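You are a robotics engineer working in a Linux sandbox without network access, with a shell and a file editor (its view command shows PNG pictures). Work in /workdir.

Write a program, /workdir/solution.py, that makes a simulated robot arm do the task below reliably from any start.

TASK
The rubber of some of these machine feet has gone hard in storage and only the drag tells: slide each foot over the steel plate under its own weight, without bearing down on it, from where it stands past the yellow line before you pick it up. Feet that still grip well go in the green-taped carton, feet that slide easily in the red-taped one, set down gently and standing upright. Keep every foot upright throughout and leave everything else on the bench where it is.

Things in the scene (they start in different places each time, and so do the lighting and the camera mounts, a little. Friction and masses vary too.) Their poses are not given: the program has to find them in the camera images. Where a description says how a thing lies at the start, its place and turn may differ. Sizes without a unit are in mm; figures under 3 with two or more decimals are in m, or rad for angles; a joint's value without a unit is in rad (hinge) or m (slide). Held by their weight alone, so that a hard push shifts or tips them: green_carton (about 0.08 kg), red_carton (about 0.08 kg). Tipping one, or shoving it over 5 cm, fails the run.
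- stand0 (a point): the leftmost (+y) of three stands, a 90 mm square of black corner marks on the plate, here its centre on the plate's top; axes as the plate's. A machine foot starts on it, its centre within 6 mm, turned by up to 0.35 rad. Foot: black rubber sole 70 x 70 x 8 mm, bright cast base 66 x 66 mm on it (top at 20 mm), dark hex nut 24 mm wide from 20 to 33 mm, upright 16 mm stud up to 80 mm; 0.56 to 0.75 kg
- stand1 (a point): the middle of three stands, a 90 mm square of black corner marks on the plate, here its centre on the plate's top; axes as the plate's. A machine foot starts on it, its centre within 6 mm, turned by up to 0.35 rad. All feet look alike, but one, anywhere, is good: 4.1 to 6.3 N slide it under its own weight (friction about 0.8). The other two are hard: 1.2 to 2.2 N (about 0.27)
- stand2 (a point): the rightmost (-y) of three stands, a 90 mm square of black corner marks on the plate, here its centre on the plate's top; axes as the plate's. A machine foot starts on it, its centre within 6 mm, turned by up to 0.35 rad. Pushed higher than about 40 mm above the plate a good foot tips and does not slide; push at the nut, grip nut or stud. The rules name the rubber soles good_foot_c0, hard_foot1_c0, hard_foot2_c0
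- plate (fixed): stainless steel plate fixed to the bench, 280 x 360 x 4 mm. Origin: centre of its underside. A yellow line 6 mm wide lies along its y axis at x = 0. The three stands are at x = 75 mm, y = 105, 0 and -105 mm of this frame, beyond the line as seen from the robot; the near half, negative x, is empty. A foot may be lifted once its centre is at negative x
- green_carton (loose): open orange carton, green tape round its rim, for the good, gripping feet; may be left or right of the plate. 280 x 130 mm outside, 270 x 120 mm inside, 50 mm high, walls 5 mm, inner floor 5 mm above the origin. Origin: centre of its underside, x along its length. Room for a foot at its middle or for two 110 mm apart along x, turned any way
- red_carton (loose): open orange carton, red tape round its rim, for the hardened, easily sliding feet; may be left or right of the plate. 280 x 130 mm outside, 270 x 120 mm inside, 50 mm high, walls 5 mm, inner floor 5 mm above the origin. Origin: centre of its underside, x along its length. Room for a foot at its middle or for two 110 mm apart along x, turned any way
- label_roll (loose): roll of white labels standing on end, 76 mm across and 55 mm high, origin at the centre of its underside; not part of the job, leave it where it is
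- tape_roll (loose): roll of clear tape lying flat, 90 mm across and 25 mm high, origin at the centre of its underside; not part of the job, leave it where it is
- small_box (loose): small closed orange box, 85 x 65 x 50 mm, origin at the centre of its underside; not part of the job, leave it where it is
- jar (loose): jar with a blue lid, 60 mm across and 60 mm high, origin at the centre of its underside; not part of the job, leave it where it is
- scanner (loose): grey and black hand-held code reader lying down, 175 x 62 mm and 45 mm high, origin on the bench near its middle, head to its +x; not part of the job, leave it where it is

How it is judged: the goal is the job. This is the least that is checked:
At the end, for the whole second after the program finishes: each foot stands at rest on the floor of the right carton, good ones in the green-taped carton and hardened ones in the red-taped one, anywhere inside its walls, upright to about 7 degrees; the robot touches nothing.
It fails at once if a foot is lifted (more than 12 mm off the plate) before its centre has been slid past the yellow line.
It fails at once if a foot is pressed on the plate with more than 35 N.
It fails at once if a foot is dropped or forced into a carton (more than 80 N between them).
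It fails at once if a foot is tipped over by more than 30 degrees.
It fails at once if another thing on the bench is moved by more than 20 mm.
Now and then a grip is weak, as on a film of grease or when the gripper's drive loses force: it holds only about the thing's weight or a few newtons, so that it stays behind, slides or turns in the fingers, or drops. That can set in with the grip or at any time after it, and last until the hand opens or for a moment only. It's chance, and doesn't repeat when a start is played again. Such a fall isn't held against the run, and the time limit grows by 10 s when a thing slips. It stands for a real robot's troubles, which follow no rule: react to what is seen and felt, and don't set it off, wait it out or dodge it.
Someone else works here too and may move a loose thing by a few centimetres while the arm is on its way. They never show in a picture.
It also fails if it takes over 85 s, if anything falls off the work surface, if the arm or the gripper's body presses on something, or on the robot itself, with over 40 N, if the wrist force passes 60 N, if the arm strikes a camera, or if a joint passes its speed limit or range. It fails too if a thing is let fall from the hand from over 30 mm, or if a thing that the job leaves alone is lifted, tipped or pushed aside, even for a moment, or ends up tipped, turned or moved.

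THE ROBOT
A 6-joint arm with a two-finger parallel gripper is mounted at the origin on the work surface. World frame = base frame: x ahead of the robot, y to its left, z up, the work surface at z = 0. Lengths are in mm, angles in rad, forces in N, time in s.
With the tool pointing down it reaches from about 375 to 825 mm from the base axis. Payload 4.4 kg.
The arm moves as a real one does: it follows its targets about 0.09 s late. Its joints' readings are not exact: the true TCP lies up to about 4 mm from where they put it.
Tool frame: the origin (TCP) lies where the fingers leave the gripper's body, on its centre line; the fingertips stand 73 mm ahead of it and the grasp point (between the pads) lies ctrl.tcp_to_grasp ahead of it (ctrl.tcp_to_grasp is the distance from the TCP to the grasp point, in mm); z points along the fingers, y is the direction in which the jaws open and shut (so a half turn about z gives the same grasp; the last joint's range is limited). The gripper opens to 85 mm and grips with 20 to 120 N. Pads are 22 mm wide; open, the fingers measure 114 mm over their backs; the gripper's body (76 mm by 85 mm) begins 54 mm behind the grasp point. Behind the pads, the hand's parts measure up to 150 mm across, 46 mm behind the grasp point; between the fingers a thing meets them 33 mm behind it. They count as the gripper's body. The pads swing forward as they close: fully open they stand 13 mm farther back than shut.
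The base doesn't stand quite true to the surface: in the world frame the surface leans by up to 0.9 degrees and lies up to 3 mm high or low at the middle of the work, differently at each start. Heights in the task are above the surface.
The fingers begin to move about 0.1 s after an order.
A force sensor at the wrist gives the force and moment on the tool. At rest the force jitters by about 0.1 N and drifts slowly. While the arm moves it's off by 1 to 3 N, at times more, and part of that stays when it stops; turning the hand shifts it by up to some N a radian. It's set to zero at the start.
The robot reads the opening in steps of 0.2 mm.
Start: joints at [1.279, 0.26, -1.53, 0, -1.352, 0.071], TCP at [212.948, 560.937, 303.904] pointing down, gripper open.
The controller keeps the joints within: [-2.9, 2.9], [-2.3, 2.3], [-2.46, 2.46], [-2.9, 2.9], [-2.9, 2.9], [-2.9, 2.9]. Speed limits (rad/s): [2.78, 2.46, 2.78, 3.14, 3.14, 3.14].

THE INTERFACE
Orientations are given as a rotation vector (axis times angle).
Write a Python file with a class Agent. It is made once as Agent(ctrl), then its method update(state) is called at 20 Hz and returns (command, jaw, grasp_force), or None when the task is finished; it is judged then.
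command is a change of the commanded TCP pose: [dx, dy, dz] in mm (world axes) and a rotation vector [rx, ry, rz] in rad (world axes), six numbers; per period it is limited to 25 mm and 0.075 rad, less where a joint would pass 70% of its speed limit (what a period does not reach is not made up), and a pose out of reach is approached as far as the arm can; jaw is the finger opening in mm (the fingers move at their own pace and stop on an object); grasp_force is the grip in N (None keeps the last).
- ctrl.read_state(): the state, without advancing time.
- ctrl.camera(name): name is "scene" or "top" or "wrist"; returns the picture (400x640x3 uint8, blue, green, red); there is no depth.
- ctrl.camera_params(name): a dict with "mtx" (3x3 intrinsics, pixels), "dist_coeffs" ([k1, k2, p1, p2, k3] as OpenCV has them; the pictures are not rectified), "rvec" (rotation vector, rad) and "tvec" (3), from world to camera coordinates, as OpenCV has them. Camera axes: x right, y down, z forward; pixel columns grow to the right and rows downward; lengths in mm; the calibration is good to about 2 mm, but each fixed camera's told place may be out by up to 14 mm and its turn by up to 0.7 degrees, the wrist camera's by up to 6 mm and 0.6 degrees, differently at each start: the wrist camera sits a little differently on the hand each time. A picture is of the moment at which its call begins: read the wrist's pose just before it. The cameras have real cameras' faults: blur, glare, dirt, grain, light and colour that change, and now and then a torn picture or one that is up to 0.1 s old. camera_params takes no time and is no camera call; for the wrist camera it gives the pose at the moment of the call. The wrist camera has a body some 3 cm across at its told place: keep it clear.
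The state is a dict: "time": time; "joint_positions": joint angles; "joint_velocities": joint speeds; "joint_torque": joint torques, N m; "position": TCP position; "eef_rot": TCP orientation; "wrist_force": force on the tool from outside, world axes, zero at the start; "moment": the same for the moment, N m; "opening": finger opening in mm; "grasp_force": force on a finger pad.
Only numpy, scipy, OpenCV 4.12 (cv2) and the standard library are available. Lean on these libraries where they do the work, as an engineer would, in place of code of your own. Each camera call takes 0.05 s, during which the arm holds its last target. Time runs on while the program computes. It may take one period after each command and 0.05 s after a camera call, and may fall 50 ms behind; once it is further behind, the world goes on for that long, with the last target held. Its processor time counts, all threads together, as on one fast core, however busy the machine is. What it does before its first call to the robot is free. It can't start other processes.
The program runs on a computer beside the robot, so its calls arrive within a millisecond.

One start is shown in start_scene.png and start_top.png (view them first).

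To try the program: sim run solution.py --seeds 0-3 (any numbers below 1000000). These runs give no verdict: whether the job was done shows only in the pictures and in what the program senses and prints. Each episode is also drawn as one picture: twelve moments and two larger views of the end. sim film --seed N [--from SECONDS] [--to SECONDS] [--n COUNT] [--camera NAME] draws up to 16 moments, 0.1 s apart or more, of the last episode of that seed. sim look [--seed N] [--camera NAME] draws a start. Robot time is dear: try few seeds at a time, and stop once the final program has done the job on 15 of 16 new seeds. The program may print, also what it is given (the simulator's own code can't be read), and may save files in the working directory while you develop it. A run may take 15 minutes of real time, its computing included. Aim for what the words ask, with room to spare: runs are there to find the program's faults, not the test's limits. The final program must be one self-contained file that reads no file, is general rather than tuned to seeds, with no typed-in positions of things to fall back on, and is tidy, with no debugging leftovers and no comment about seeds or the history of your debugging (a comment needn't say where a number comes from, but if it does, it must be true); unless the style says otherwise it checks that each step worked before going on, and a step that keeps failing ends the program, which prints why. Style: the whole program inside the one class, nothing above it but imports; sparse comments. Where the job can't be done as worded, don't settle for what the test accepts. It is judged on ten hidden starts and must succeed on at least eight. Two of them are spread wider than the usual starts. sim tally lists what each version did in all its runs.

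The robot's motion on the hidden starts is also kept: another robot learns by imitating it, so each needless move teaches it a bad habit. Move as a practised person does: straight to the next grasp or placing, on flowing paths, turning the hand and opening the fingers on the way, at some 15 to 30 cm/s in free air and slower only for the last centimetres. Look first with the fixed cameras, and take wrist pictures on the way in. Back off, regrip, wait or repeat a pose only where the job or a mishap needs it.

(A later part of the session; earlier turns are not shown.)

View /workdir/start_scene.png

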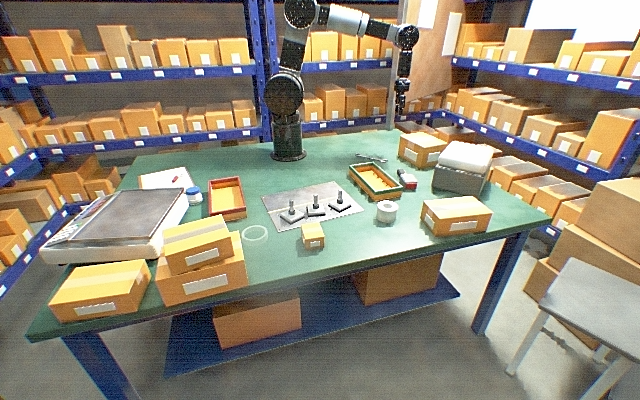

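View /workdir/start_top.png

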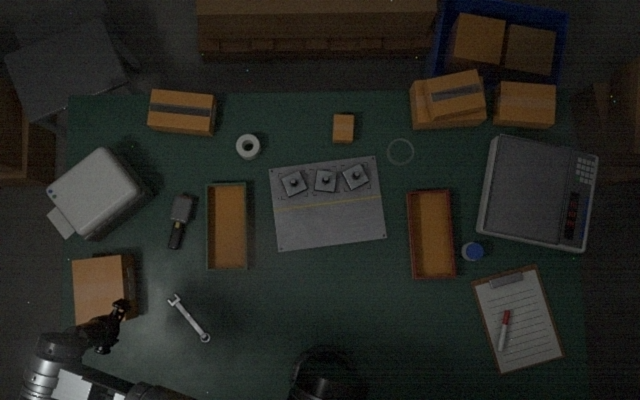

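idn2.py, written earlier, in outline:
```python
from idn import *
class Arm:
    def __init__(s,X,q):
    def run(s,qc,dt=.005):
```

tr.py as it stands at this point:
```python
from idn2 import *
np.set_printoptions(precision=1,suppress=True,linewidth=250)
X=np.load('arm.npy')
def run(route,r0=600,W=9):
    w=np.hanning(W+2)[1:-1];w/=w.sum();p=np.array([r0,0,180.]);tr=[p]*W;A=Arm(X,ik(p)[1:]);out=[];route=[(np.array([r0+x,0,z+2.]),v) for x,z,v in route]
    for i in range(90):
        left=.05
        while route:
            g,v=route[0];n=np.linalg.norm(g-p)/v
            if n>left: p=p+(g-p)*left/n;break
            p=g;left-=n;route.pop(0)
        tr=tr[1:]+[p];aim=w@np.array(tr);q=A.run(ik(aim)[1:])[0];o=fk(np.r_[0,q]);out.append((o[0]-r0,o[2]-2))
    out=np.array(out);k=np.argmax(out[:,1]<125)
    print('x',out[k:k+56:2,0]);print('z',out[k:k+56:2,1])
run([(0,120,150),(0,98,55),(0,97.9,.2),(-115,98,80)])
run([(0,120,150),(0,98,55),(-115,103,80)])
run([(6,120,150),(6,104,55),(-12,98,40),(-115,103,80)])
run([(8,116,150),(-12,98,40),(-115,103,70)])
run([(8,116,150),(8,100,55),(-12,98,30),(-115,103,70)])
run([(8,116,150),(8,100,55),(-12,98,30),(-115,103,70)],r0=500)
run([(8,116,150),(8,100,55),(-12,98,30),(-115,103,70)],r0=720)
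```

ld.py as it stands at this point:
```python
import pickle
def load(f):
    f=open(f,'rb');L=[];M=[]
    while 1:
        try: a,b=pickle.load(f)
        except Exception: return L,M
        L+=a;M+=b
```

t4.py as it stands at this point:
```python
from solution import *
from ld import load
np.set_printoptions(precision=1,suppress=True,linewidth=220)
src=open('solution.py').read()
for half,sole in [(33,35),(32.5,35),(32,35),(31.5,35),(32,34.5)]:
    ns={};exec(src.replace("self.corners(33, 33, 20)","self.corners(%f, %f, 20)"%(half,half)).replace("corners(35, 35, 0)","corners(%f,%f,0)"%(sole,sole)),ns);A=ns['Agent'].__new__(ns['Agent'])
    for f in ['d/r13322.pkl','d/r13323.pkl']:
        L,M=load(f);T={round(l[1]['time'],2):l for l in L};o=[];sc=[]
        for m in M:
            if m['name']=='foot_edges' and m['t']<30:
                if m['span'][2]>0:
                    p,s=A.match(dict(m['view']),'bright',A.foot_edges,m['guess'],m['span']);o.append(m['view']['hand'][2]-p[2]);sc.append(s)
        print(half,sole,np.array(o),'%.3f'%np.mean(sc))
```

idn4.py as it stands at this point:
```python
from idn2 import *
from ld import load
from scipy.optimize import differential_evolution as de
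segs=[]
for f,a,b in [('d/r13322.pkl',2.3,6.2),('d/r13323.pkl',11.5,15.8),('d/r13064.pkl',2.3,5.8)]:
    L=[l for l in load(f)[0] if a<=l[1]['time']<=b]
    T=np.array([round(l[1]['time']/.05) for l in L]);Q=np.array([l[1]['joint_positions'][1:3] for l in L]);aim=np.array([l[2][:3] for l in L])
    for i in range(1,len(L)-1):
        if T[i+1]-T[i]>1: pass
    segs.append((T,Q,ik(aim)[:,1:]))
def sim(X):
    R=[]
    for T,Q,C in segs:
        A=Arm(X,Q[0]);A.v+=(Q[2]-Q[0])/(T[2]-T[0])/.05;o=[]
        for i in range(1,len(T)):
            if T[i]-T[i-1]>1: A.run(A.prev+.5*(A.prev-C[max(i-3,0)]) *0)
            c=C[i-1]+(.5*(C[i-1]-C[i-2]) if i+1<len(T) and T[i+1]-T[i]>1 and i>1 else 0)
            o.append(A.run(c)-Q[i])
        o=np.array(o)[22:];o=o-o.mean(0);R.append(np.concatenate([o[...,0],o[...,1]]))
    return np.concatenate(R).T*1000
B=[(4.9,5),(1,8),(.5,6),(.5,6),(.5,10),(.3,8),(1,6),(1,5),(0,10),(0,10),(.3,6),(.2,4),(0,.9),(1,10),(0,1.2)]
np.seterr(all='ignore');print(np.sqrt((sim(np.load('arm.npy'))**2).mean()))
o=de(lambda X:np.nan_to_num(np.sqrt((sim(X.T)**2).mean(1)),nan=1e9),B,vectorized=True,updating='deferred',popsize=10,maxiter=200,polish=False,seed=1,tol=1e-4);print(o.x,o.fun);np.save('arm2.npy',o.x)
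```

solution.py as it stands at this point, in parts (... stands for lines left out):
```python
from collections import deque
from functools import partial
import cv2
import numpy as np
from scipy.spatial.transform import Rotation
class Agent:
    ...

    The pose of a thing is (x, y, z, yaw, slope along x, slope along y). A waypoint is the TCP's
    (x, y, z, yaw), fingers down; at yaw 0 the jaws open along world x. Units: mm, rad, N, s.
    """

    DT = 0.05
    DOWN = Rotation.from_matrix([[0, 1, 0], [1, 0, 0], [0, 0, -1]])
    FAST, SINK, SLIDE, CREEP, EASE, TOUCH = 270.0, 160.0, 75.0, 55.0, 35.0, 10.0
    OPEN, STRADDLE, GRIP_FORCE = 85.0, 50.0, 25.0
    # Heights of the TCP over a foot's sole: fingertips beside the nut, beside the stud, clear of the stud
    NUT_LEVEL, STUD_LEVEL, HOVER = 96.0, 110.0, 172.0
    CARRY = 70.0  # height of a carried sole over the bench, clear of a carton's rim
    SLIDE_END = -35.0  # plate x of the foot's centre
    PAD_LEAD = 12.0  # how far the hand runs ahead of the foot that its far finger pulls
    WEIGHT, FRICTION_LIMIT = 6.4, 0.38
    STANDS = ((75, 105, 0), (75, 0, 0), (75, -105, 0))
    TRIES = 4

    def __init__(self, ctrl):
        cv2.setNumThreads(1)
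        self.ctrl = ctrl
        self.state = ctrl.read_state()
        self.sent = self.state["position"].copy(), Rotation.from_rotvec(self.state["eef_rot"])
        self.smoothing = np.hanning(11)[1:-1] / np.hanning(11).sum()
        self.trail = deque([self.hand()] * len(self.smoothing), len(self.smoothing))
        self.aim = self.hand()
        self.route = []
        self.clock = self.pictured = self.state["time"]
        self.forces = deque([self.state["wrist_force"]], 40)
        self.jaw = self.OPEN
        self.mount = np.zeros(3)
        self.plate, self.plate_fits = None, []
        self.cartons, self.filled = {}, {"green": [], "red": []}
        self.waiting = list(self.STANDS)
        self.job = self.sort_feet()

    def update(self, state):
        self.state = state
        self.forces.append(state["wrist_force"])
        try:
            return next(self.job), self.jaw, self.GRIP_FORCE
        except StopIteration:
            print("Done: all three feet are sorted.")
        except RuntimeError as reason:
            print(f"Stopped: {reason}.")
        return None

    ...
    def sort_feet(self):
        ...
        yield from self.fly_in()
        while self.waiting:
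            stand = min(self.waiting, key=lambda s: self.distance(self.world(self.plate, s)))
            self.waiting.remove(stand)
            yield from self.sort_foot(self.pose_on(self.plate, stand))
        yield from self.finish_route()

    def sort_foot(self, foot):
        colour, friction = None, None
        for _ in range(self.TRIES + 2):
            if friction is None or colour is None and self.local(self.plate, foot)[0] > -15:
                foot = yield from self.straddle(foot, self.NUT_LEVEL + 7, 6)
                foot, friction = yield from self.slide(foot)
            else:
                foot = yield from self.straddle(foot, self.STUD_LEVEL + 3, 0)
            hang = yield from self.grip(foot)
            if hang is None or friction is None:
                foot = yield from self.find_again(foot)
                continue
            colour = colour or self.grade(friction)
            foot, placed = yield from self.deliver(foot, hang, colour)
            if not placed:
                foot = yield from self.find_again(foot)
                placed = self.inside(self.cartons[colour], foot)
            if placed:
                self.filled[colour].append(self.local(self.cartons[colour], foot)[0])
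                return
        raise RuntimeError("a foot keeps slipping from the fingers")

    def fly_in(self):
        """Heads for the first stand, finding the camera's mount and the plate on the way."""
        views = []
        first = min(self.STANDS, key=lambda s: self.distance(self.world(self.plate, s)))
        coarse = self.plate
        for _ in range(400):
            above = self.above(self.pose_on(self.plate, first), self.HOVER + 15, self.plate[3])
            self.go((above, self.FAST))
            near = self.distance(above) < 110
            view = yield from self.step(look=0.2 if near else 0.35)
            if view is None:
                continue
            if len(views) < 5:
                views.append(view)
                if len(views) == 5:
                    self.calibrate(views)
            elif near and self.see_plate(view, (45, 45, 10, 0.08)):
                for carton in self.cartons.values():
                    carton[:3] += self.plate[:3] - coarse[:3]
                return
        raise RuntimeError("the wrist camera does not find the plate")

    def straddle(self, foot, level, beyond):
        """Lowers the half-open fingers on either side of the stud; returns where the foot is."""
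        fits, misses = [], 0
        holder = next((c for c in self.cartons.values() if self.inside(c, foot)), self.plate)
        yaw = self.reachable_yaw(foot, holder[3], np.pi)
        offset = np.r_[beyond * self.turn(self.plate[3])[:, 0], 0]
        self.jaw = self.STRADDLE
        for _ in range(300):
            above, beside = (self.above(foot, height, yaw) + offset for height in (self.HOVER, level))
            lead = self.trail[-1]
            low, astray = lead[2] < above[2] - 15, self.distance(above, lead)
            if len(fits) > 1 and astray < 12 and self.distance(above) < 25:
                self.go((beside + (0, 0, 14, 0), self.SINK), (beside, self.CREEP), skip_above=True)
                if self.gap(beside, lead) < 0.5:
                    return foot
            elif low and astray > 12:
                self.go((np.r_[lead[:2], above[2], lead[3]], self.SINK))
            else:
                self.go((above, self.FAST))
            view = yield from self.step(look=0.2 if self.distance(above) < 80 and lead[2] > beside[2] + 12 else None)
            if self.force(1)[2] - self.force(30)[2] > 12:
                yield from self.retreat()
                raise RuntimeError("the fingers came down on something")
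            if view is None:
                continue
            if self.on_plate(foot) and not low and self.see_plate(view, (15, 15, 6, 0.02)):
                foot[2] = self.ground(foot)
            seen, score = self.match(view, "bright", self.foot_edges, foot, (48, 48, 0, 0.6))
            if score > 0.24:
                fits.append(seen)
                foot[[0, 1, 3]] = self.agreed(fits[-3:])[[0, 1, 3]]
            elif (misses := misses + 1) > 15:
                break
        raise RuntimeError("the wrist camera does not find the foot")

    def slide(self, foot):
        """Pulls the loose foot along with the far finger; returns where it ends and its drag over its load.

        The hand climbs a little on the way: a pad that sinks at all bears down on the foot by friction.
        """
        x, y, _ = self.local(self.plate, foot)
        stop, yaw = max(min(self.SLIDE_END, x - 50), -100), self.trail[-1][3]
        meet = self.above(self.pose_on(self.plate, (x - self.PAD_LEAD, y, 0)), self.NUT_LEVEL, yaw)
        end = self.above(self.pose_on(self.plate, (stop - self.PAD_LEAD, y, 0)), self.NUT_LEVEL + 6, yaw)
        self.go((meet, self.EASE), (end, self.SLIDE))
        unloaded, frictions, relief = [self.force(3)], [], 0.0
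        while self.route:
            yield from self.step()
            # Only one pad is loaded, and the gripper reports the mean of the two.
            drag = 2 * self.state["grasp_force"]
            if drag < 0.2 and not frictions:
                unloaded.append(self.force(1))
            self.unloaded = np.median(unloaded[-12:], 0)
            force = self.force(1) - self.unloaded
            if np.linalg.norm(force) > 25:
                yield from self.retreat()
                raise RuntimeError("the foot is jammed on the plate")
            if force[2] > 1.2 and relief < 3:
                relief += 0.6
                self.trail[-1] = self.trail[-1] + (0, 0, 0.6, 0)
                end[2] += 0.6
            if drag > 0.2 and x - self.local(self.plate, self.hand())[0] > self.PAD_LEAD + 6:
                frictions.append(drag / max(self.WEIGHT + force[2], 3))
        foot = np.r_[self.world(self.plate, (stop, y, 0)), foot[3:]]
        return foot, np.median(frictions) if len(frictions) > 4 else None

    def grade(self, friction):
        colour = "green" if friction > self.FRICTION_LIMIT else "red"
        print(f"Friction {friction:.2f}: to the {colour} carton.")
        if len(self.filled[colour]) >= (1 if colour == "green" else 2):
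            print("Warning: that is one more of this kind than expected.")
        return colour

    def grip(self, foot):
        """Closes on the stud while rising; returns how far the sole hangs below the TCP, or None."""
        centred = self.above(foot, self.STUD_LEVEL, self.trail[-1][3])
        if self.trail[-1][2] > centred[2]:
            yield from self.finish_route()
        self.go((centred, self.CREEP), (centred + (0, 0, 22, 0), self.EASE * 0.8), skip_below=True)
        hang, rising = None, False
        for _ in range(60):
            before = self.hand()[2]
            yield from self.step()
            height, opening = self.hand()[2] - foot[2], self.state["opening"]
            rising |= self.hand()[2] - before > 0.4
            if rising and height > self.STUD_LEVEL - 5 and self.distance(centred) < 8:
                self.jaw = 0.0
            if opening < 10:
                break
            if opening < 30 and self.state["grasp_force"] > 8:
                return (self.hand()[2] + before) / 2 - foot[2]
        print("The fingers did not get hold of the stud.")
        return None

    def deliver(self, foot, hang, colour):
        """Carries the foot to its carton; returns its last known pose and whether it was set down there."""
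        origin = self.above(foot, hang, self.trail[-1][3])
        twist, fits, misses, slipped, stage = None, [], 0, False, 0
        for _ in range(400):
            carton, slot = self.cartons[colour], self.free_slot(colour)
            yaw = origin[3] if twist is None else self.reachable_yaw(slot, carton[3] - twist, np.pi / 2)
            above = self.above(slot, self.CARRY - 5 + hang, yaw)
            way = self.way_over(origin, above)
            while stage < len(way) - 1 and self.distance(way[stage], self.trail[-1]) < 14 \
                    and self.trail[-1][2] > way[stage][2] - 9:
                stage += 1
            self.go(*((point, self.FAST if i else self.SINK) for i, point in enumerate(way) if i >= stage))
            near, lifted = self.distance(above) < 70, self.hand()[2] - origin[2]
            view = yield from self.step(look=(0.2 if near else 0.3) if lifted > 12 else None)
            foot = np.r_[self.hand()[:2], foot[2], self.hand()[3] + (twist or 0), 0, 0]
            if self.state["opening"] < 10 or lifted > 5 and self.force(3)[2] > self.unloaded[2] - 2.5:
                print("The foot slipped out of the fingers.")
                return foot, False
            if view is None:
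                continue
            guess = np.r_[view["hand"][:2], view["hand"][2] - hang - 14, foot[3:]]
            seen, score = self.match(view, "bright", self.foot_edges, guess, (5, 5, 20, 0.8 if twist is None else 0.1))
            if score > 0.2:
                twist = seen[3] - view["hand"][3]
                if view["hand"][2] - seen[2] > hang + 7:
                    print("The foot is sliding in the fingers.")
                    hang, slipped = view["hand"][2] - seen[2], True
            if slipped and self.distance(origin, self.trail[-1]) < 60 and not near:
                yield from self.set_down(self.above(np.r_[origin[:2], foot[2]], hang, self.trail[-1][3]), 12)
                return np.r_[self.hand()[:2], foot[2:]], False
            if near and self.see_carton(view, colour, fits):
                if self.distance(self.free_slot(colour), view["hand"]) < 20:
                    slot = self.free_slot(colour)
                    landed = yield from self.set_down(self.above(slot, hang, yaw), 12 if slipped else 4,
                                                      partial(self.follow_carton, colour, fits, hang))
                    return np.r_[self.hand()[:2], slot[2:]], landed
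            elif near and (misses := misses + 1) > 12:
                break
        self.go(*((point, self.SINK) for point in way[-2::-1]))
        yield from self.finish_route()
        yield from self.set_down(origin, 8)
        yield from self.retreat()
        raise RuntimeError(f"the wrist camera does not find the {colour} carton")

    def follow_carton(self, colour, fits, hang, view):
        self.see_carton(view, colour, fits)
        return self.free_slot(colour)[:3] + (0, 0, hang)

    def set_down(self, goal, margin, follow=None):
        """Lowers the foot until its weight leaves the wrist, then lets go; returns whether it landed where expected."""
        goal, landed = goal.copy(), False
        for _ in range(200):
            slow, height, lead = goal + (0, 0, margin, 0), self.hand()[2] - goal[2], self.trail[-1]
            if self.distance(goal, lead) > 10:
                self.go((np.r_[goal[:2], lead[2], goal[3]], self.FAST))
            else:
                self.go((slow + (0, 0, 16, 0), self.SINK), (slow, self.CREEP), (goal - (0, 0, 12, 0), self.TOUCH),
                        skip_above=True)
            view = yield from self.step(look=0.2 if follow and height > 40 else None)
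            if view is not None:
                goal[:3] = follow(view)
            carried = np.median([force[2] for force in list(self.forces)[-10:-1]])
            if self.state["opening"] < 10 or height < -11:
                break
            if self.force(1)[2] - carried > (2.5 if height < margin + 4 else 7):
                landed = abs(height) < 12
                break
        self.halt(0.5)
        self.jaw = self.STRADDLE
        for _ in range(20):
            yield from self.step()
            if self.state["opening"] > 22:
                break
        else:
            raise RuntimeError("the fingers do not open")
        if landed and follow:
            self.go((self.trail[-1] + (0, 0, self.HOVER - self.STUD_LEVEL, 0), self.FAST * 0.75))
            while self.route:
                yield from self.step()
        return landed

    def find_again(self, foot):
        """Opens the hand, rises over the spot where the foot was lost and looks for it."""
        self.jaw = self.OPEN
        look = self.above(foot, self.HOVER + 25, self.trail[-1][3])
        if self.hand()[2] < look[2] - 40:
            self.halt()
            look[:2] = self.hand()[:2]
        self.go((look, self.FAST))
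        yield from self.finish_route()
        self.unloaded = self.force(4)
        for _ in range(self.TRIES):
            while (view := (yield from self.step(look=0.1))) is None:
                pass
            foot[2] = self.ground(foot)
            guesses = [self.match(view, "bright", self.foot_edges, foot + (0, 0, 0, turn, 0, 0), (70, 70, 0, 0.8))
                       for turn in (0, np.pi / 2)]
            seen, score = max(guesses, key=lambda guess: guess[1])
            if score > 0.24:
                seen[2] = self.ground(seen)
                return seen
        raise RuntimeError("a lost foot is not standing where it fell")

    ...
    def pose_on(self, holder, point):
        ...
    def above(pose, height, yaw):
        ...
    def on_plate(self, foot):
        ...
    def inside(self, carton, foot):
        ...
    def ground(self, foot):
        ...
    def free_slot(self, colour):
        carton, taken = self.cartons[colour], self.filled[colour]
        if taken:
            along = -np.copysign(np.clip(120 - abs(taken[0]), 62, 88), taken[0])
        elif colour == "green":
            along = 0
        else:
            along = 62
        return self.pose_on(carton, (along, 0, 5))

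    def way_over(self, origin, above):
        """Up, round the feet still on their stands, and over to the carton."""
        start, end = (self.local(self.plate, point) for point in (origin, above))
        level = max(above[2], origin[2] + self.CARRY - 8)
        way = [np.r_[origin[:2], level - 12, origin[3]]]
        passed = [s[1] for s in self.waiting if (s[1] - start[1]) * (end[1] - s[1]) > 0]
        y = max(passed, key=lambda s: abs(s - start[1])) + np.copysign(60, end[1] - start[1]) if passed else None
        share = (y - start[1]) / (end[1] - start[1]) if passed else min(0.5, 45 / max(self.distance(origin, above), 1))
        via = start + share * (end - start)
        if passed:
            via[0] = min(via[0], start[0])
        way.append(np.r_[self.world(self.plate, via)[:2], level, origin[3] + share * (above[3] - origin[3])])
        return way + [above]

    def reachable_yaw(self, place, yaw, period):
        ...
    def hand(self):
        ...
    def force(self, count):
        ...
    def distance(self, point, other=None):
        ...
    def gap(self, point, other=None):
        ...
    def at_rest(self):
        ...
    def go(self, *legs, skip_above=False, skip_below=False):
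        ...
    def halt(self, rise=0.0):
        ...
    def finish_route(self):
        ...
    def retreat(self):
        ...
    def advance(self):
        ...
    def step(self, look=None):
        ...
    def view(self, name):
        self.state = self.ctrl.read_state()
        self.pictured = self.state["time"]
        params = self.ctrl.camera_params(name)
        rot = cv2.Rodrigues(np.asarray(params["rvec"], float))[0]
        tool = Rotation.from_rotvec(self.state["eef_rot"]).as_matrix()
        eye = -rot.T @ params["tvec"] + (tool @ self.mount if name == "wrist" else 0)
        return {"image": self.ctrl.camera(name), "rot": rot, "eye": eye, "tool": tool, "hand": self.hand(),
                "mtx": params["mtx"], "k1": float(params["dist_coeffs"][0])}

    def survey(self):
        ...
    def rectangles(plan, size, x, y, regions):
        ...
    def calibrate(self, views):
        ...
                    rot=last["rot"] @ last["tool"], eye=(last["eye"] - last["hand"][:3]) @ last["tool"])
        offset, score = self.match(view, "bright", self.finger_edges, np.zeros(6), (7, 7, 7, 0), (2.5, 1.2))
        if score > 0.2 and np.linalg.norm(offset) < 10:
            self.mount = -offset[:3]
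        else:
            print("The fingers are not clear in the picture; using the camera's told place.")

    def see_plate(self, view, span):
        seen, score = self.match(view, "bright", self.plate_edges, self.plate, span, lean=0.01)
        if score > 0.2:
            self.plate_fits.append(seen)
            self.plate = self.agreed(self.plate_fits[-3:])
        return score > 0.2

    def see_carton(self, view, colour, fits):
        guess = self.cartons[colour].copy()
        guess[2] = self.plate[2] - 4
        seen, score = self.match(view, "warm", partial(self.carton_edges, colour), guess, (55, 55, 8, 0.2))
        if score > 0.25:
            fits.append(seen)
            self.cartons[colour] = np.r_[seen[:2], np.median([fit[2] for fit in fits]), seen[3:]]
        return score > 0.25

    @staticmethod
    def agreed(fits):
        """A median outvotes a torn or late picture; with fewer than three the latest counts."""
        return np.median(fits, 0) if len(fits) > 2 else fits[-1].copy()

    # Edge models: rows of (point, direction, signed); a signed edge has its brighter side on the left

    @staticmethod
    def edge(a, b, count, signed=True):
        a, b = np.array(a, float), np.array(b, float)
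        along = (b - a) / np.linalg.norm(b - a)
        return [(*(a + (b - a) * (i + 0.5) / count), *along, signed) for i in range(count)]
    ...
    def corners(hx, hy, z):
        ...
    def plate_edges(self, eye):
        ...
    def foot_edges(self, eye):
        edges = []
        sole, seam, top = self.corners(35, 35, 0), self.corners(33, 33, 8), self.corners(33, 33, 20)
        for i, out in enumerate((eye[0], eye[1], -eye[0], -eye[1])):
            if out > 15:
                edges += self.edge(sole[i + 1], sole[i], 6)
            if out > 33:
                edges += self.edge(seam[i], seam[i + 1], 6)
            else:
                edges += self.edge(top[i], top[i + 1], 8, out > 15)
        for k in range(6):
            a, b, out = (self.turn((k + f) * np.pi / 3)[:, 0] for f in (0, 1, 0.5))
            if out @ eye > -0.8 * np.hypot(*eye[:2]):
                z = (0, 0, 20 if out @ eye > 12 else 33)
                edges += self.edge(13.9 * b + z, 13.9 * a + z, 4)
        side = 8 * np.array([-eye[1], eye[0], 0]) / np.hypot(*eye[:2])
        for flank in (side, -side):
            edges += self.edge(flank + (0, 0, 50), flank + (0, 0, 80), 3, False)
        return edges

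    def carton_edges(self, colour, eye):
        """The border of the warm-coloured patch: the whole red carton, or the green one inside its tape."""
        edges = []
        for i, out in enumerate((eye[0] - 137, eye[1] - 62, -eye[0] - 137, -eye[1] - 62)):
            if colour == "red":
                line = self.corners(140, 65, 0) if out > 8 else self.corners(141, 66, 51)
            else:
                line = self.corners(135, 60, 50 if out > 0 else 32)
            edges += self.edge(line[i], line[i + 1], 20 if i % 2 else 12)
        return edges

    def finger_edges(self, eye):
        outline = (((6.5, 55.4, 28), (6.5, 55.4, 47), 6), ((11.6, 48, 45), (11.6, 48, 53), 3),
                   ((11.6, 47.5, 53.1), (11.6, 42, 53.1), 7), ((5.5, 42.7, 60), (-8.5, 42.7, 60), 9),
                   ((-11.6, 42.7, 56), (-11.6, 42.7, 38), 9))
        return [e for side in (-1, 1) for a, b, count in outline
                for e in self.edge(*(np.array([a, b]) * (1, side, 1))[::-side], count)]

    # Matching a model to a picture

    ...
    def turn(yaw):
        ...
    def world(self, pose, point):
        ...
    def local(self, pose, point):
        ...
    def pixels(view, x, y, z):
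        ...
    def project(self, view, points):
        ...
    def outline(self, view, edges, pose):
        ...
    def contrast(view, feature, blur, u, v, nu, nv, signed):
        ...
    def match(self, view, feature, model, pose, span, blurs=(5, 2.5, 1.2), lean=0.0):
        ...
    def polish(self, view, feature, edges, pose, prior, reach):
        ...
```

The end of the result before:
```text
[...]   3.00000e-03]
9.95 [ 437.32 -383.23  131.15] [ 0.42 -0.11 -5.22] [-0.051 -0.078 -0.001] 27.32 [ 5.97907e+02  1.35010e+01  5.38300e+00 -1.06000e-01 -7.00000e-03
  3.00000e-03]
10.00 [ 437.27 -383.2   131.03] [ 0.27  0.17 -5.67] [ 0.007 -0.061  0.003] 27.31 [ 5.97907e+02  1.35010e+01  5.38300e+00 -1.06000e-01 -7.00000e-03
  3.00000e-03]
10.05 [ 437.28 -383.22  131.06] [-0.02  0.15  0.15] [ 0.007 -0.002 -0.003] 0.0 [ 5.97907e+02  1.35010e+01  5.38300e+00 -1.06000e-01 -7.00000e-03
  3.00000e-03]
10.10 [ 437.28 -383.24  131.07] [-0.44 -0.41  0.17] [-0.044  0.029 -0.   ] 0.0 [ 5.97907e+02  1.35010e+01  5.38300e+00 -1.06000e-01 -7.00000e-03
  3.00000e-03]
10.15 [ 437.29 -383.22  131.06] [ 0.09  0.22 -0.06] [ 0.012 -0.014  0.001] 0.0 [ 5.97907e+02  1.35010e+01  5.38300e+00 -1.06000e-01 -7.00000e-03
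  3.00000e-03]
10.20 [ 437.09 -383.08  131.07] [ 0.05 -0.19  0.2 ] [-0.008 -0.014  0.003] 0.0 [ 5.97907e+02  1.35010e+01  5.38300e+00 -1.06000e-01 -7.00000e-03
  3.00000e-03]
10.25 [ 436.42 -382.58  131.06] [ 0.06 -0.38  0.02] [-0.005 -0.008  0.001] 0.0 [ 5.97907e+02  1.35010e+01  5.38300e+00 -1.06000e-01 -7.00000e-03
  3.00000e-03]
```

```bash
cd /workdir; cat > tr.py <<'E'
from idn2 import *
import itertools
np.set_printoptions(precision=1,suppress=True,linewidth=250)
X=np.array([np.load('arm.npy'),np.load('arm2.npy')])
def aims(route,W=9):
    w=np.hanning(W+2)[1:-1];w/=w.sum();p=np.array([route[0][0],0,172.]);tr=[p]*W;o=[];route=[(np.array([x,0,z*1.]),v) for x,z,v in route]
    for i in range(75):
        left=.05
        while route:
            g,v=route[0];n=np.linalg.norm(g-p)/v
            if n>left: p=p+(g-p)*left/n;break
            p=g;left-=n;route.pop(0)
        tr=tr[1:]+[p];o.append(w@np.array(tr))
    return np.array(o)
def run(routes):
    A_=np.array([aims(r) for r in routes]);R=np.array([500,600,720.])
    P=A_[:,None,None]+np.c_[R,0*R,0*R+2][None,:,None,None]+np.zeros((1,1,2,1,1));sh=P.shape;C=ik(P.reshape(-1,75,3))[...,1:]
    A=Arm(np.tile(X,(len(C)//2,1)),C[0,0]);A.q=C[:,0].copy();A.f=A.q.copy();A.prev=A.q.copy();A.buf=[A.q.copy()]*6
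    Q=np.stack([A.run(C[:,i]) for i in range(75)],1);O=fk(np.concatenate([0*Q[...,:1],Q],-1)).reshape(sh)-np.c_[R,0*R,0*R+2][None,:,None,None]
    return O
def mk(b,l1,mx,ve,vs,rise,kx,kz): return [(b,l1+14,160),(b,l1,55),(mx,96,ve),(kx,96+kz,vs if kx<-30 else (ve+vs)/2),(-122,96+rise,vs)]
par=list(itertools.product([6],[99,101,103,106],[2,-2,-6,-12],[25,35,45],[60,75],[5.5],[-16,-25,-40],[1,2,3]))
O=run([mk(*p) for p in par]+[[(6,117,160),(6,103,55),(-12,96,35),(-122,102,75)]])
x,z=O[...,0],O[...,2];dz=np.diff(z,axis=-1);on=(x[...,1:]<-10)&(x[...,1:]>-115)
cost=(np.clip(.05-dz,0,9)*on).sum(-1).mean((1,2));t=(x>-115).sum(-1).mean((1,2))*.05
for i in list(np.argsort(cost+.15*t)[:14])+[len(par)]:
    print(par[i] if i<len(par) else 'old','%.2f %.2f min %.1f'%(cost[i],t[i],z[i].min()))
for i in [len(par),np.argmin(cost+.15*t)]:
  for m in (0,1): print(x[i,1,m,14:66:2]);print(z[i,1,m,14:66:2])
E
python3 tr.py
```

```text
(6, 101, -6, 35, 75, 5.5, -25, 2) 0.03 2.80 min 94.2
(6, 99, -6, 35, 60, 5.5, -40, 3) 0.02 3.05 min 93.0
(6, 106, -6, 45, 75, 5.5, -25, 1) 0.07 2.70 min 95.2
(6, 101, -2, 25, 75, 5.5, -16, 1) 0.05 2.85 min 94.2
(6, 99, -6, 35, 75, 5.5, -16, 1) 0.07 2.75 min 93.0
(6, 101, -6, 35, 75, 5.5, -25, 3) 0.07 2.80 min 94.2
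(6, 99, -6, 35, 75, 5.5, -16, 2) 0.08 2.75 min 93.0
(6, 103, -6, 35, 75, 5.5, -25, 2) 0.07 2.80 min 95.4
(6, 99, -6, 35, 60, 5.5, -40, 2) 0.04 3.05 min 93.0
(6, 101, -6, 35, 60, 5.5, -25, 2) 0.03 3.15 min 94.2
(6, 99, -2, 25, 75, 5.5, -16, 1) 0.08 2.85 min 93.2
(6, 103, -6, 35, 75, 5.5, -25, 3) 0.09 2.80 min 95.4
(6, 103, -6, 35, 60, 5.5, -25, 2) 0.04 3.15 min 95.4
(6, 101, -6, 35, 75, 5.5, -25, 1) 0.09 2.80 min 94.2
old 3.01 2.80 min 94.9
[   6.     5.5    3.9    1.    -2.5   -6.    -9.7  -14.4  -20.6  -28.   -35.8  -43.4  -51.   -58.4  -65.9  -73.3  -80.8  -88.3  -95.8 -103.3 -110.7 -117.2 -121.5 -122.9 -122.9 -122.9]
[105.4 101.5  99.5  97.8  97.6  98.   97.6  96.4  95.5  96.   97.4  98.5  99.   98.9  98.9  99.2  99.6 100.1 100.6 101.  101.4 102.  102.7 102.9 102.9 102.9]
[   6.     5.5    3.9    1.    -2.3   -5.8   -9.6  -14.3  -20.5  -27.8  -35.4  -43.1  -50.7  -58.2  -65.7  -73.2  -80.7  -88.2  -95.7 -103.2 -110.5 -117.  -121.1 -122.7 -122.9 -122.9]
[105.6 102.2  99.9  97.4  97.1  98.   98.   96.8  95.7  96.1  97.5  98.6  99.   98.8  98.8  99.1  99.6 100.1 100.6 101.  101.4 102.1 102.8 103.  102.7 102.7]
[   6.     5.6    4.2    1.4   -2.1   -6.1  -10.7  -16.   -21.9  -28.2  -35.3  -42.8  -50.4  -58.   -65.5  -73.   -80.5  -87.9  -95.4 -102.9 -110.3 -117.  -121.3 -122.8 -122.9 -122.9]
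[104.3 100.   97.9  95.9  95.4  95.8  96.3  97.   97.7  98.2  98.5  98.8  99.1  99.4  99.6  99.8 100.  100.2 100.5 100.8 101.1 101.5 102.1 102.4 102.4 102.4]
[   6.     5.6    4.2    1.4   -2.    -5.9  -10.5  -15.9  -21.7  -28.1  -35.1  -42.6  -50.2  -57.7  -65.3  -72.8  -80.3  -87.8  -95.3 -102.8 -110.2 -116.7 -121.  -122.7 -122.9 -122.9]
[104.5 100.6  98.5  95.6  94.8  95.6  96.7  97.5  98.   98.3  98.4  98.7  99.1  99.5  99.6  99.8  99.9 100.2 100.5 100.8 101.1 101.6 102.3 102.4 102.2 102.2]
```

```bash
cd /workdir; python3 - <<'E'
s=open('solution.py').read()
def between(a,b,new):
    global s
    i=s.index(a);j=s.index(b,i);s=s[:i]+new+s[j:]
def rep(a,b):
    global s
    assert s.count(a)==1,a
    s=s.replace(a,b)
rep("6.4, 0.38","6.4, 0.29")
rep("96.0, 110.0, 172.0","96.0, 112.0, 172.0")
rep('''        self.plate, self.plate_fits = None, []
        self.cartons, self.filled = {}, {"green": [], "red": []}
''','''        self.plate, self.cartons = None, {}
        self.filled, self.floors = {"green": [], "red": []}, {}
''')
rep('''        self.jaw = self.OPEN
        self.mount''','''        self.unloaded, self.speed = self.state["wrist_force"], 0.0
        self.jaw = self.OPEN
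        self.mount''')
rep('''        self.state = state
''','''        elapsed = max(state["time"] - self.state["time"], self.DT)
        self.speed = np.linalg.norm(state["position"] - self.state["position"]) / elapsed
        self.state = state
''')
between('    def sort_foot(','    def fly_in','''    def sort_foot(self, foot):
        colour, friction = None, None
        for _ in range(self.TRIES + 2):
            if friction is None or colour is None and self.local(self.plate, foot)[0] > -15:
                foot = yield from self.straddle(foot, self.NUT_LEVEL + 6, 6)
                foot, friction = yield from self.slide(foot)
            else:
                foot = yield from self.straddle(foot, self.STUD_LEVEL - 2, 0)
                yield from self.finish_route()
            hang = (yield from self.grip(foot)) if friction else None
            if hang is None:
                foot = yield from self.find_again(foot)
                continue
            colour = colour or self.grade(friction)
            foot, placed = yield from self.deliver(foot, hang, colour)
            if not placed:
                foot = yield from self.find_again(foot)
            along = self.local(self.cartons[colour], foot)[0]
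            in_the_way = colour == "red" and not self.filled[colour] and abs(along) < 40
            if placed or self.inside(self.cartons[colour], foot) and not in_the_way:
                self.filled[colour].append(along)
                return
        raise RuntimeError("a foot keeps slipping from the fingers")

''')
rep("self.see_plate(view, (45, 45, 10, 0.08))","self.see_plate(view, (50, 50, 10, 0.08), [])")
rep('''        fits, misses = [], 0
        holder''','''        fits, plate_fits, misses = [], [(self.plate, 120)], 0
        holder''')
rep("self.see_plate(view, (15, 15, 6, 0.02))","self.see_plate(view, (15, 15, 6, 0.02), plate_fits)")
rep('''                fits.append(seen)
                foot[[0, 1, 3]] = self.agreed(fits[-3:])[[0, 1, 3]]''','''                foot[[0, 1, 3]] = self.blend(fits, seen, view)[[0, 1, 3]]''')
between('        meet = self.above','        unloaded, frictions','''        profile = ((x - 6, 0, self.EASE), (x - 25, 2, self.CREEP), (stop - self.PAD_LEAD, 5, self.SLIDE))
        self.go(*((self.above(self.pose_on(self.plate, (along, y, 0)), self.NUT_LEVEL + climb, yaw), speed)
                  for along, climb, speed in profile))
''')
rep('''                relief += 0.6
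                self.trail[-1] = self.trail[-1] + (0, 0, 0.6, 0)
                end[2] += 0.6
''','''                relief += 0.4
                self.route = [(point + (0, 0, 0.4, 0), speed) for point, speed in self.route]
                self.trail[-1] = self.trail[-1] + (0, 0, 0.4, 0)
''')
rep("relief < 3","relief < 2")
between('    def grip(','    def find_again','''    def grip(self, foot):
        """Closes on the stud while rising; returns how far the sole hangs below the TCP, or None."""
        centred = self.above(foot, self.STUD_LEVEL, self.trail[-1][3])
        self.go((centred, self.CREEP), (centred + (0, 0, 18, 0), self.PICK))
        for _ in range(50):
            before = self.hand()[2]
            yield from self.step()
            height, opening = self.hand()[2] - foot[2], self.state["opening"]
            if height > self.STUD_LEVEL - 5 and self.hand()[2] > before + 0.2 and self.distance(centred) < 8 \\
                    and self.state["grasp_force"] < 0.1:
                self.jaw = 0.0
            if opening < 10:
                break
            if opening < 30 and self.state["grasp_force"] > 8:
                return (self.hand()[2] + before) / 2 - foot[2]
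        print("The fingers did not get hold of the stud.")
        return None

    def deliver(self, foot, hang, colour):
        """Carries the foot to its carton; returns its last known pose and whether it was set down there."""
        origin = self.above(foot, hang, self.trail[-1][3])
        twist, fits, misses, slipped, stage = None, [], 0, False, 0
        for _ in range(400):
            slot = self.free_slot(colour)
            yaw = origin[3] if twist is None else self.reachable_yaw(slot, slot[3] - twist, np.pi / 2)
            above = self.above(slot, self.CARRY + hang, yaw)
            way, lead = self.way_over(origin, above), self.trail[-1]
            while stage < len(way) - 1 and self.distance(way[stage], lead) < 14 and lead[2] > way[stage][2] - 9:
                stage += 1
            self.go(*((point, self.FAST if i else self.SINK) for i, point in enumerate(way) if i >= stage))
            near, lifted = self.distance(above) < 90, self.hand()[2] - origin[2]
            view = yield from self.step(look=(0.2 if near else 0.3) if lifted > 12 else None)
            foot = np.r_[self.hand()[:2], foot[2], self.hand()[3] + (twist or 0), 0, 0]
            if self.lost(lifted):
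                print("The foot slipped out of the fingers.")
                return foot, False
            if view is None:
                continue
            guess = np.r_[view["hand"][:2], view["hand"][2] - hang - 14, foot[3:]]
            seen, score = self.match(view, "bright", self.foot_edges, guess, (5, 5, 20, 0.8 if twist is None else 0.1))
            if score > 0.22:
                twist = seen[3] - view["hand"][3]
                if view["hand"][2] - seen[2] > hang + 9:
                    print("The foot is sliding in the fingers.")
                    hang, slipped = view["hand"][2] - seen[2], True
            if slipped and self.distance(origin) < 15:
                self.halt()
                yield from self.set_down(np.r_[self.hand()[:2], foot[2] + hang, self.hand()[3]])
                return foot, False
            if near and self.see_carton(view, colour, fits):
                slot = self.free_slot(colour)
                if len(fits) > 1 and self.distance(slot, view["hand"]) < 20:
                    goal = self.above(slot, hang, yaw)
                    landed = yield from self.set_down(goal, partial(self.follow_carton, colour, fits, hang))
                    if landed and not slipped:
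                        self.floors[colour] = self.hand()[2] - hang
                    if landed:
                        yield from self.leave()
                    return np.r_[goal[:2], self.free_slot(colour)[2:]], landed
            elif near and (misses := misses + 1) > 12:
                break
        self.go(*((point, self.SINK) for point in way[-2::-1]))
        yield from self.finish_route()
        yield from self.set_down(self.above(foot, hang, origin[3]) * (0, 0, 1, 1) + origin * (1, 1, 0, 0))
        yield from self.retreat()
        raise RuntimeError(f"the wrist camera does not find the {colour} carton")

    def lost(self, lifted):
        """Whether the fingers are empty, or the foot has stayed behind."""
        samples, least = (3, 3.8) if lifted < 25 else (9, 1.5)
        return self.state["opening"] < 10 or lifted > 5 and self.unloaded[2] - self.force(samples)[2] < least

    def follow_carton(self, colour, fits, hang, view):
        self.see_carton(view, colour, fits)
        return self.free_slot(colour)[:3] + (0, 0, hang)

    def set_down(self, goal, follow=None):
        """Lowers the foot until its weight leaves the wrist and lets go; returns whether that was near `goal`."""
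        landed = False
        for _ in range(200):
            height, lead = self.hand()[2] - goal[2], self.trail[-1]
            if self.distance(goal, lead) > 10:
                self.go((np.r_[goal[:2], lead[2], goal[3]], self.FAST))
            else:
                self.descend(goal, (26, self.SINK), (7, self.CREEP), (-20, self.TOUCH))
            view = yield from self.step(look=0.2 if follow and height > 50 else None)
            if view is not None:
                goal[:3] = follow(view)
            if self.state["opening"] < 10 or height < -16:
                break
            carried = self.force(16)[2]
            relief = self.force(1)[2] - carried
            if relief > (4 if height < 15 else 7):
                self.halt(1.0)
                if relief < 12:
                    yield from self.step()
                if self.force(1)[2] - carried > 3:
                    landed = height < 14
                    break
        self.halt(1.5)
        self.jaw = self.STRADDLE
        for _ in range(20):
            yield from self.step()
            if self.state["opening"] > 20:
                return landed
        raise RuntimeError("the fingers do not open")

    def leave(self):
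        self.go((self.trail[-1] + (0, 0, self.HOVER - self.STUD_LEVEL, 0), self.SINK * 1.25))
        while self.route:
            yield from self.step()

''')
rep('''            foot[2] = self.ground(foot)
            guesses''','''            for colour, carton in self.cartons.items():
                if self.distance(carton) < 130:
                    self.see_carton(view, colour, [])
            foot[2] = self.ground(foot)
            guesses''')
rep('''                self.go((beside + (0, 0, 14, 0), self.SINK), (beside, self.CREEP), skip_above=True)''','''                self.descend(beside, (14, self.SINK), (0, self.CREEP))''')
between('    def go(','    def halt','''    def go(self, *legs):
        """Sets the route as (waypoint, speed) legs."""
        self.route = list(legs)

    def descend(self, goal, *stages):
        """A route through (height over the goal, speed) stages, leaving out those already passed."""
        legs = [(goal + (0, 0, height, 0), speed) for height, speed in stages]
        self.go(*(leg for leg in legs[:-1] if leg[0][2] < self.trail[-1][2]), legs[-1])

''')
rep("EASE, TOUCH = 270.0, 160.0, 75.0, 55.0, 35.0, 10.0","EASE, PICK, TOUCH = 270.0, 160.0, 75.0, 55.0, 35.0, 25.0, 10.0")
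rep("CARRY = 70.0  # height of a carried sole over the bench, clear of a carton's rim","CARRY = 65.0  # height of a carried sole over the carton's floor, clear of its rim")
rep("origin[2] + self.CARRY - 8","origin[2] + self.CARRY - 3")
rep("via[0] = min(via[0], start[0])","via[0] = min(via[0], -15)")
rep('''            along = 62
        return self.pose_on(carton, (along, 0, 5))''','''            # The end farther from the plate first, so that the second foot need not pass over the first.
            along = -np.copysign(62, self.local(carton, self.world(self.plate, (self.SLIDE_END, 0, 0)))[0])
        slot = self.pose_on(carton, (along, 0, 5))
        slot[2] = self.floors.get(colour, slot[2])
        return slot''')
rep('''"hand": self.hand(),
                "mtx"''','''"hand": self.hand(),
                "speed": self.speed, "mtx"''')
between('    def see_plate','    # Edge models','''    def see_plate(self, view, span, fits):
        seen, score = self.match(view, "bright", self.plate_edges, self.plate, span, lean=0.01)
        if score > 0.2:
            self.plate = self.blend(fits, seen, view)
            self.plate[4:] = self.plate[4:].clip(-0.016, 0.016)
        return score > 0.2

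    def see_carton(self, view, colour, fits):
        guess = self.cartons[colour].copy()
        guess[2] = self.plate[2] - 4
        seen, score = self.match(view, "warm", partial(self.carton_edges, colour), guess, (55, 55, 8, 0.2))
        if score > 0.2:
            self.cartons[colour] = self.blend(fits, seen, view)
        return score > 0.2

    def blend(self, fits, seen, view):
        """Adds a fit to those that agree with it. Pictures may be late or torn, so slow moments weigh most."""
        fits[:] = [(pose, speed) for pose, speed in fits
                   if self.distance(pose, seen) < 8 + 0.06 * (speed + view["speed"])] + [(seen, view["speed"])]
        poses, speeds = map(np.array, zip(*fits))
        return np.average(poses, 0, (1 + (speeds / 40) ** 2) ** -2)

''')
rep("self.corners(33, 33, 20)","self.corners(31.7, 31.7, 20)")
between('    def carton_edges','    def finger_edges','''    def carton_edges(self, colour, eye):
        """Borders between bench, cardboard and tape; red tape is warmer than cardboard, green tape colder."""
        edges, sense = [], -1 if colour == "red" else 1
        for i, out in enumerate((eye[0] - 137, eye[1] - 62, -eye[0] - 137, -eye[1] - 62)):
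            lines = [(-6, self.RIM if out > 0 else self.TAPE, sense)]
            if out > 15:
                lines += [(0, 0, 1), (1, self.TAPE, -sense)]
            elif colour == "red":
                lines += [(1, self.RIM if out < 3 else self.TAPE, 1)]
            for grow, z, order in lines:
                ends = self.corners(140 + grow, 65 + grow, z)[i:i + 2]
                edges += self.edge(*ends[::order], 16 if i % 2 else 10)
        return edges

''')
rep("    TRIES = 4\n","    RIM, TAPE = 50.5, 34.0\n    TRIES = 4\n")
open('solution.py','w').write(s)
d=open('dbg.txt').read().replace("'mtx','k1'","'mtx','k1','speed'");open('dbg.txt','w').write(d)
E
cat > t5.py <<'E'
from solution import *
from ld import load
np.set_printoptions(precision=1,suppress=True,linewidth=220)
A=Agent.__new__(Agent);D=[]
for f,truth in [('d/r13322.pkl',{'green':1.1}),('d/r13064.pkl',{'green':1.5}),('d/r13323.pkl',{'red':2})]:
    L,M=load(f);T=np.array([l[1]['time'] for l in L]);P=np.array([l[1]['position'] for l in L])
    for m in M:
        if m['name']=='carton_edges':
            i=abs(T-m['t']).argmin();sp=np.linalg.norm(P[i]-P[i-1])/(T[i]-T[i-1]);o=[]
            for A.TAPE in (30,32,34,36,38):
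                p,s=A.match(dict(m['view']),'warm',partial(A.carton_edges,*m['args']),m['guess'],m['span']);o.append((p[2],s*100))
            print(f,m['t'].__round__(2),m['args'],int(sp),truth,p[:2],*np.array(o).T)
E
python3 t5.py
```

```text
d/r13322.pkl 7.05 ('green',) 251 {'green': 1.1} [358.6 258.1] [14.2 12.  10.2  8.2  6.2] [44.1 36.5 44.1 44.  44.1]
d/r13322.pkl 7.25 ('green',) 94 {'green': 1.1} [362.4 254.9] [ 5.4  3.4  1.4 -0.6 -2.7] [48.1 48.4 48.6 48.8 49.3]
d/r13322.pkl 7.45 ('green',) 46 {'green': 1.1} [359.8 254.6] [ 4.9  2.9  3.1  7.3 -1.6] [36.8 36.9 31.7 34.4 33.8]
d/r13322.pkl 7.65 ('green',) 107 {'green': 1.1} [359.9 255. ] [13.1  3.5  5.1  7.6  0.8] [33.7 36.7 32.1 32.7 30.9]
d/r13322.pkl 27.05 ('red',) 276 {'green': 1.1} [ 401.9 -361.6] [ 3.2  1.2 -2.  -5.4 -7.9] [20.6 18.9 21.5 23.4 22.3]
d/r13322.pkl 27.25 ('red',) 151 {'green': 1.1} [ 399.3 -360.5] [-5.4 -4.  -3.6 -3.2 -0.3] [30.9 32.9 33.7 32.  31.6]
d/r13322.pkl 27.45 ('red',) 107 {'green': 1.1} [ 397.8 -359.9] [2.6 2.9 2.6 2.4 2.9] [32.1 35.4 38.3 37.7 34.8]
d/r13322.pkl 27.65 ('red',) 99 {'green': 1.1} [ 399.9 -359.9] [-9.8  4.2  3.2  1.1 -1.5] [31.9 34.5 36.3 35.5 32.2]
d/r13064.pkl 7.05 ('green',) 265 {'green': 1.5} [367.8 249.9] [ -8.8 -10.9  -8.9 -12.9 -12.8] [41.6 42.2 41.3 42.2 41.3]
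d/r13064.pkl 7.25 ('green',) 183 {'green': 1.5} [362.9 255.8] [ 5.3  3.3  1.3 -0.7 -2.7] [45.1 43.7 45.2 44.5 45.1]
d/r13064.pkl 7.45 ('green',) 63 {'green': 1.5} [360.4 254.4] [ 5.5  3.5  1.6 -0.4 -2.3] [48.1 48.3 48.2 48.2 47.9]
d/r13064.pkl 7.65 ('green',) 19 {'green': 1.5} [357.2 255.2] [ 4.9  3.   8.9 -0.9  4.9] [48.3 48.8 40.2 30.5 39.9]
d/r13064.pkl 7.85 ('green',) 134 {'green': 1.5} [352.9 255.2] [ 5.6  3.5 10.   8.1  0.9] [33.4 34.5 32.1 32.3 27.2]
d/r13323.pkl 8.65 ('green',) 225 {'red': 2} [ 434.4 -383.7] [-0.  -2.  -4.  -6.1 -8.1] [31.9 31.8 31.6 31.5 31.4]
d/r13323.pkl 8.85 ('green',) 27 {'red': 2} [ 435.  -381.7] [-0.4 -2.5 -4.4 -6.5 -8.4] [38.7 38.6 38.7 38.6 38.6]
d/r13323.pkl 9.05 ('green',) 98 {'red': 2} [ 435.1 -382.1] [-0.7 -2.7 -4.7 -6.7 -8.7] [37.5 39.1 37.5 39.1 37.5]
d/r13323.pkl 9.25 ('green',) 123 {'red': 2} [ 436.4 -382.9] [ -5.3  -7.3  -9.2 -11.2   3.2] [33.5 34.3 33.4 34.3 32.5]
d/r13323.pkl 24.2 ('red',) 212 {'red': 2} [401.3 338.2] [8.1 8.2 7.7 7.8 3.2] [41.1 42.5 43.7 41.7 36.4]
d/r13323.pkl 24.4 ('red',) 30 {'red': 2} [402.7 335.8] [ 4.4  3.9  1.7  0.9 -0.2] [39.5 40.8 40.2 37.4 35.6]
d/r13323.pkl 24.6 ('red',) 84 {'red': 2} [404.7 334.9] [ 4.6  4.4  4.1  1.5 -4.6] [37.3 40.4 40.  38.3 34.9]
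d/r13323.pkl 24.8 ('red',) 142 {'red': 2} [405.6 335. ] [ 4.2 -0.8 -0.3 -2.2 -6.5] [30.5 33.9 33.2 32.  30.1]
d/r13323.pkl 32.65 ('red',) 266 {'red': 2} [402.9 337.1] [9.2 9.4 8.7 8.5 7.1] [33.2 34.4 34.9 34.2 33.2]
d/r13323.pkl 32.85 ('red',) 160 {'red': 2} [398.6 336. ] [-0.2 -1.3 -2.2 -2.3 -6.5] [31.4 31.9 32.5 31.6 30.9]
d/r13323.pkl 33.05 ('red',) 1 {'red': 2} [400.3 334.4] [0.8 1.1 0.8 0.9 1. ] [35.4 35.5 36.5 36.  36.1]
d/r13323.pkl 33.25 ('red',) 119 {'red': 2} [402.1 337.2] [-9.7 -9.5 -9.5 -9.7 -9.6] [32.9 35.  35.7 35.9 36.2]
```

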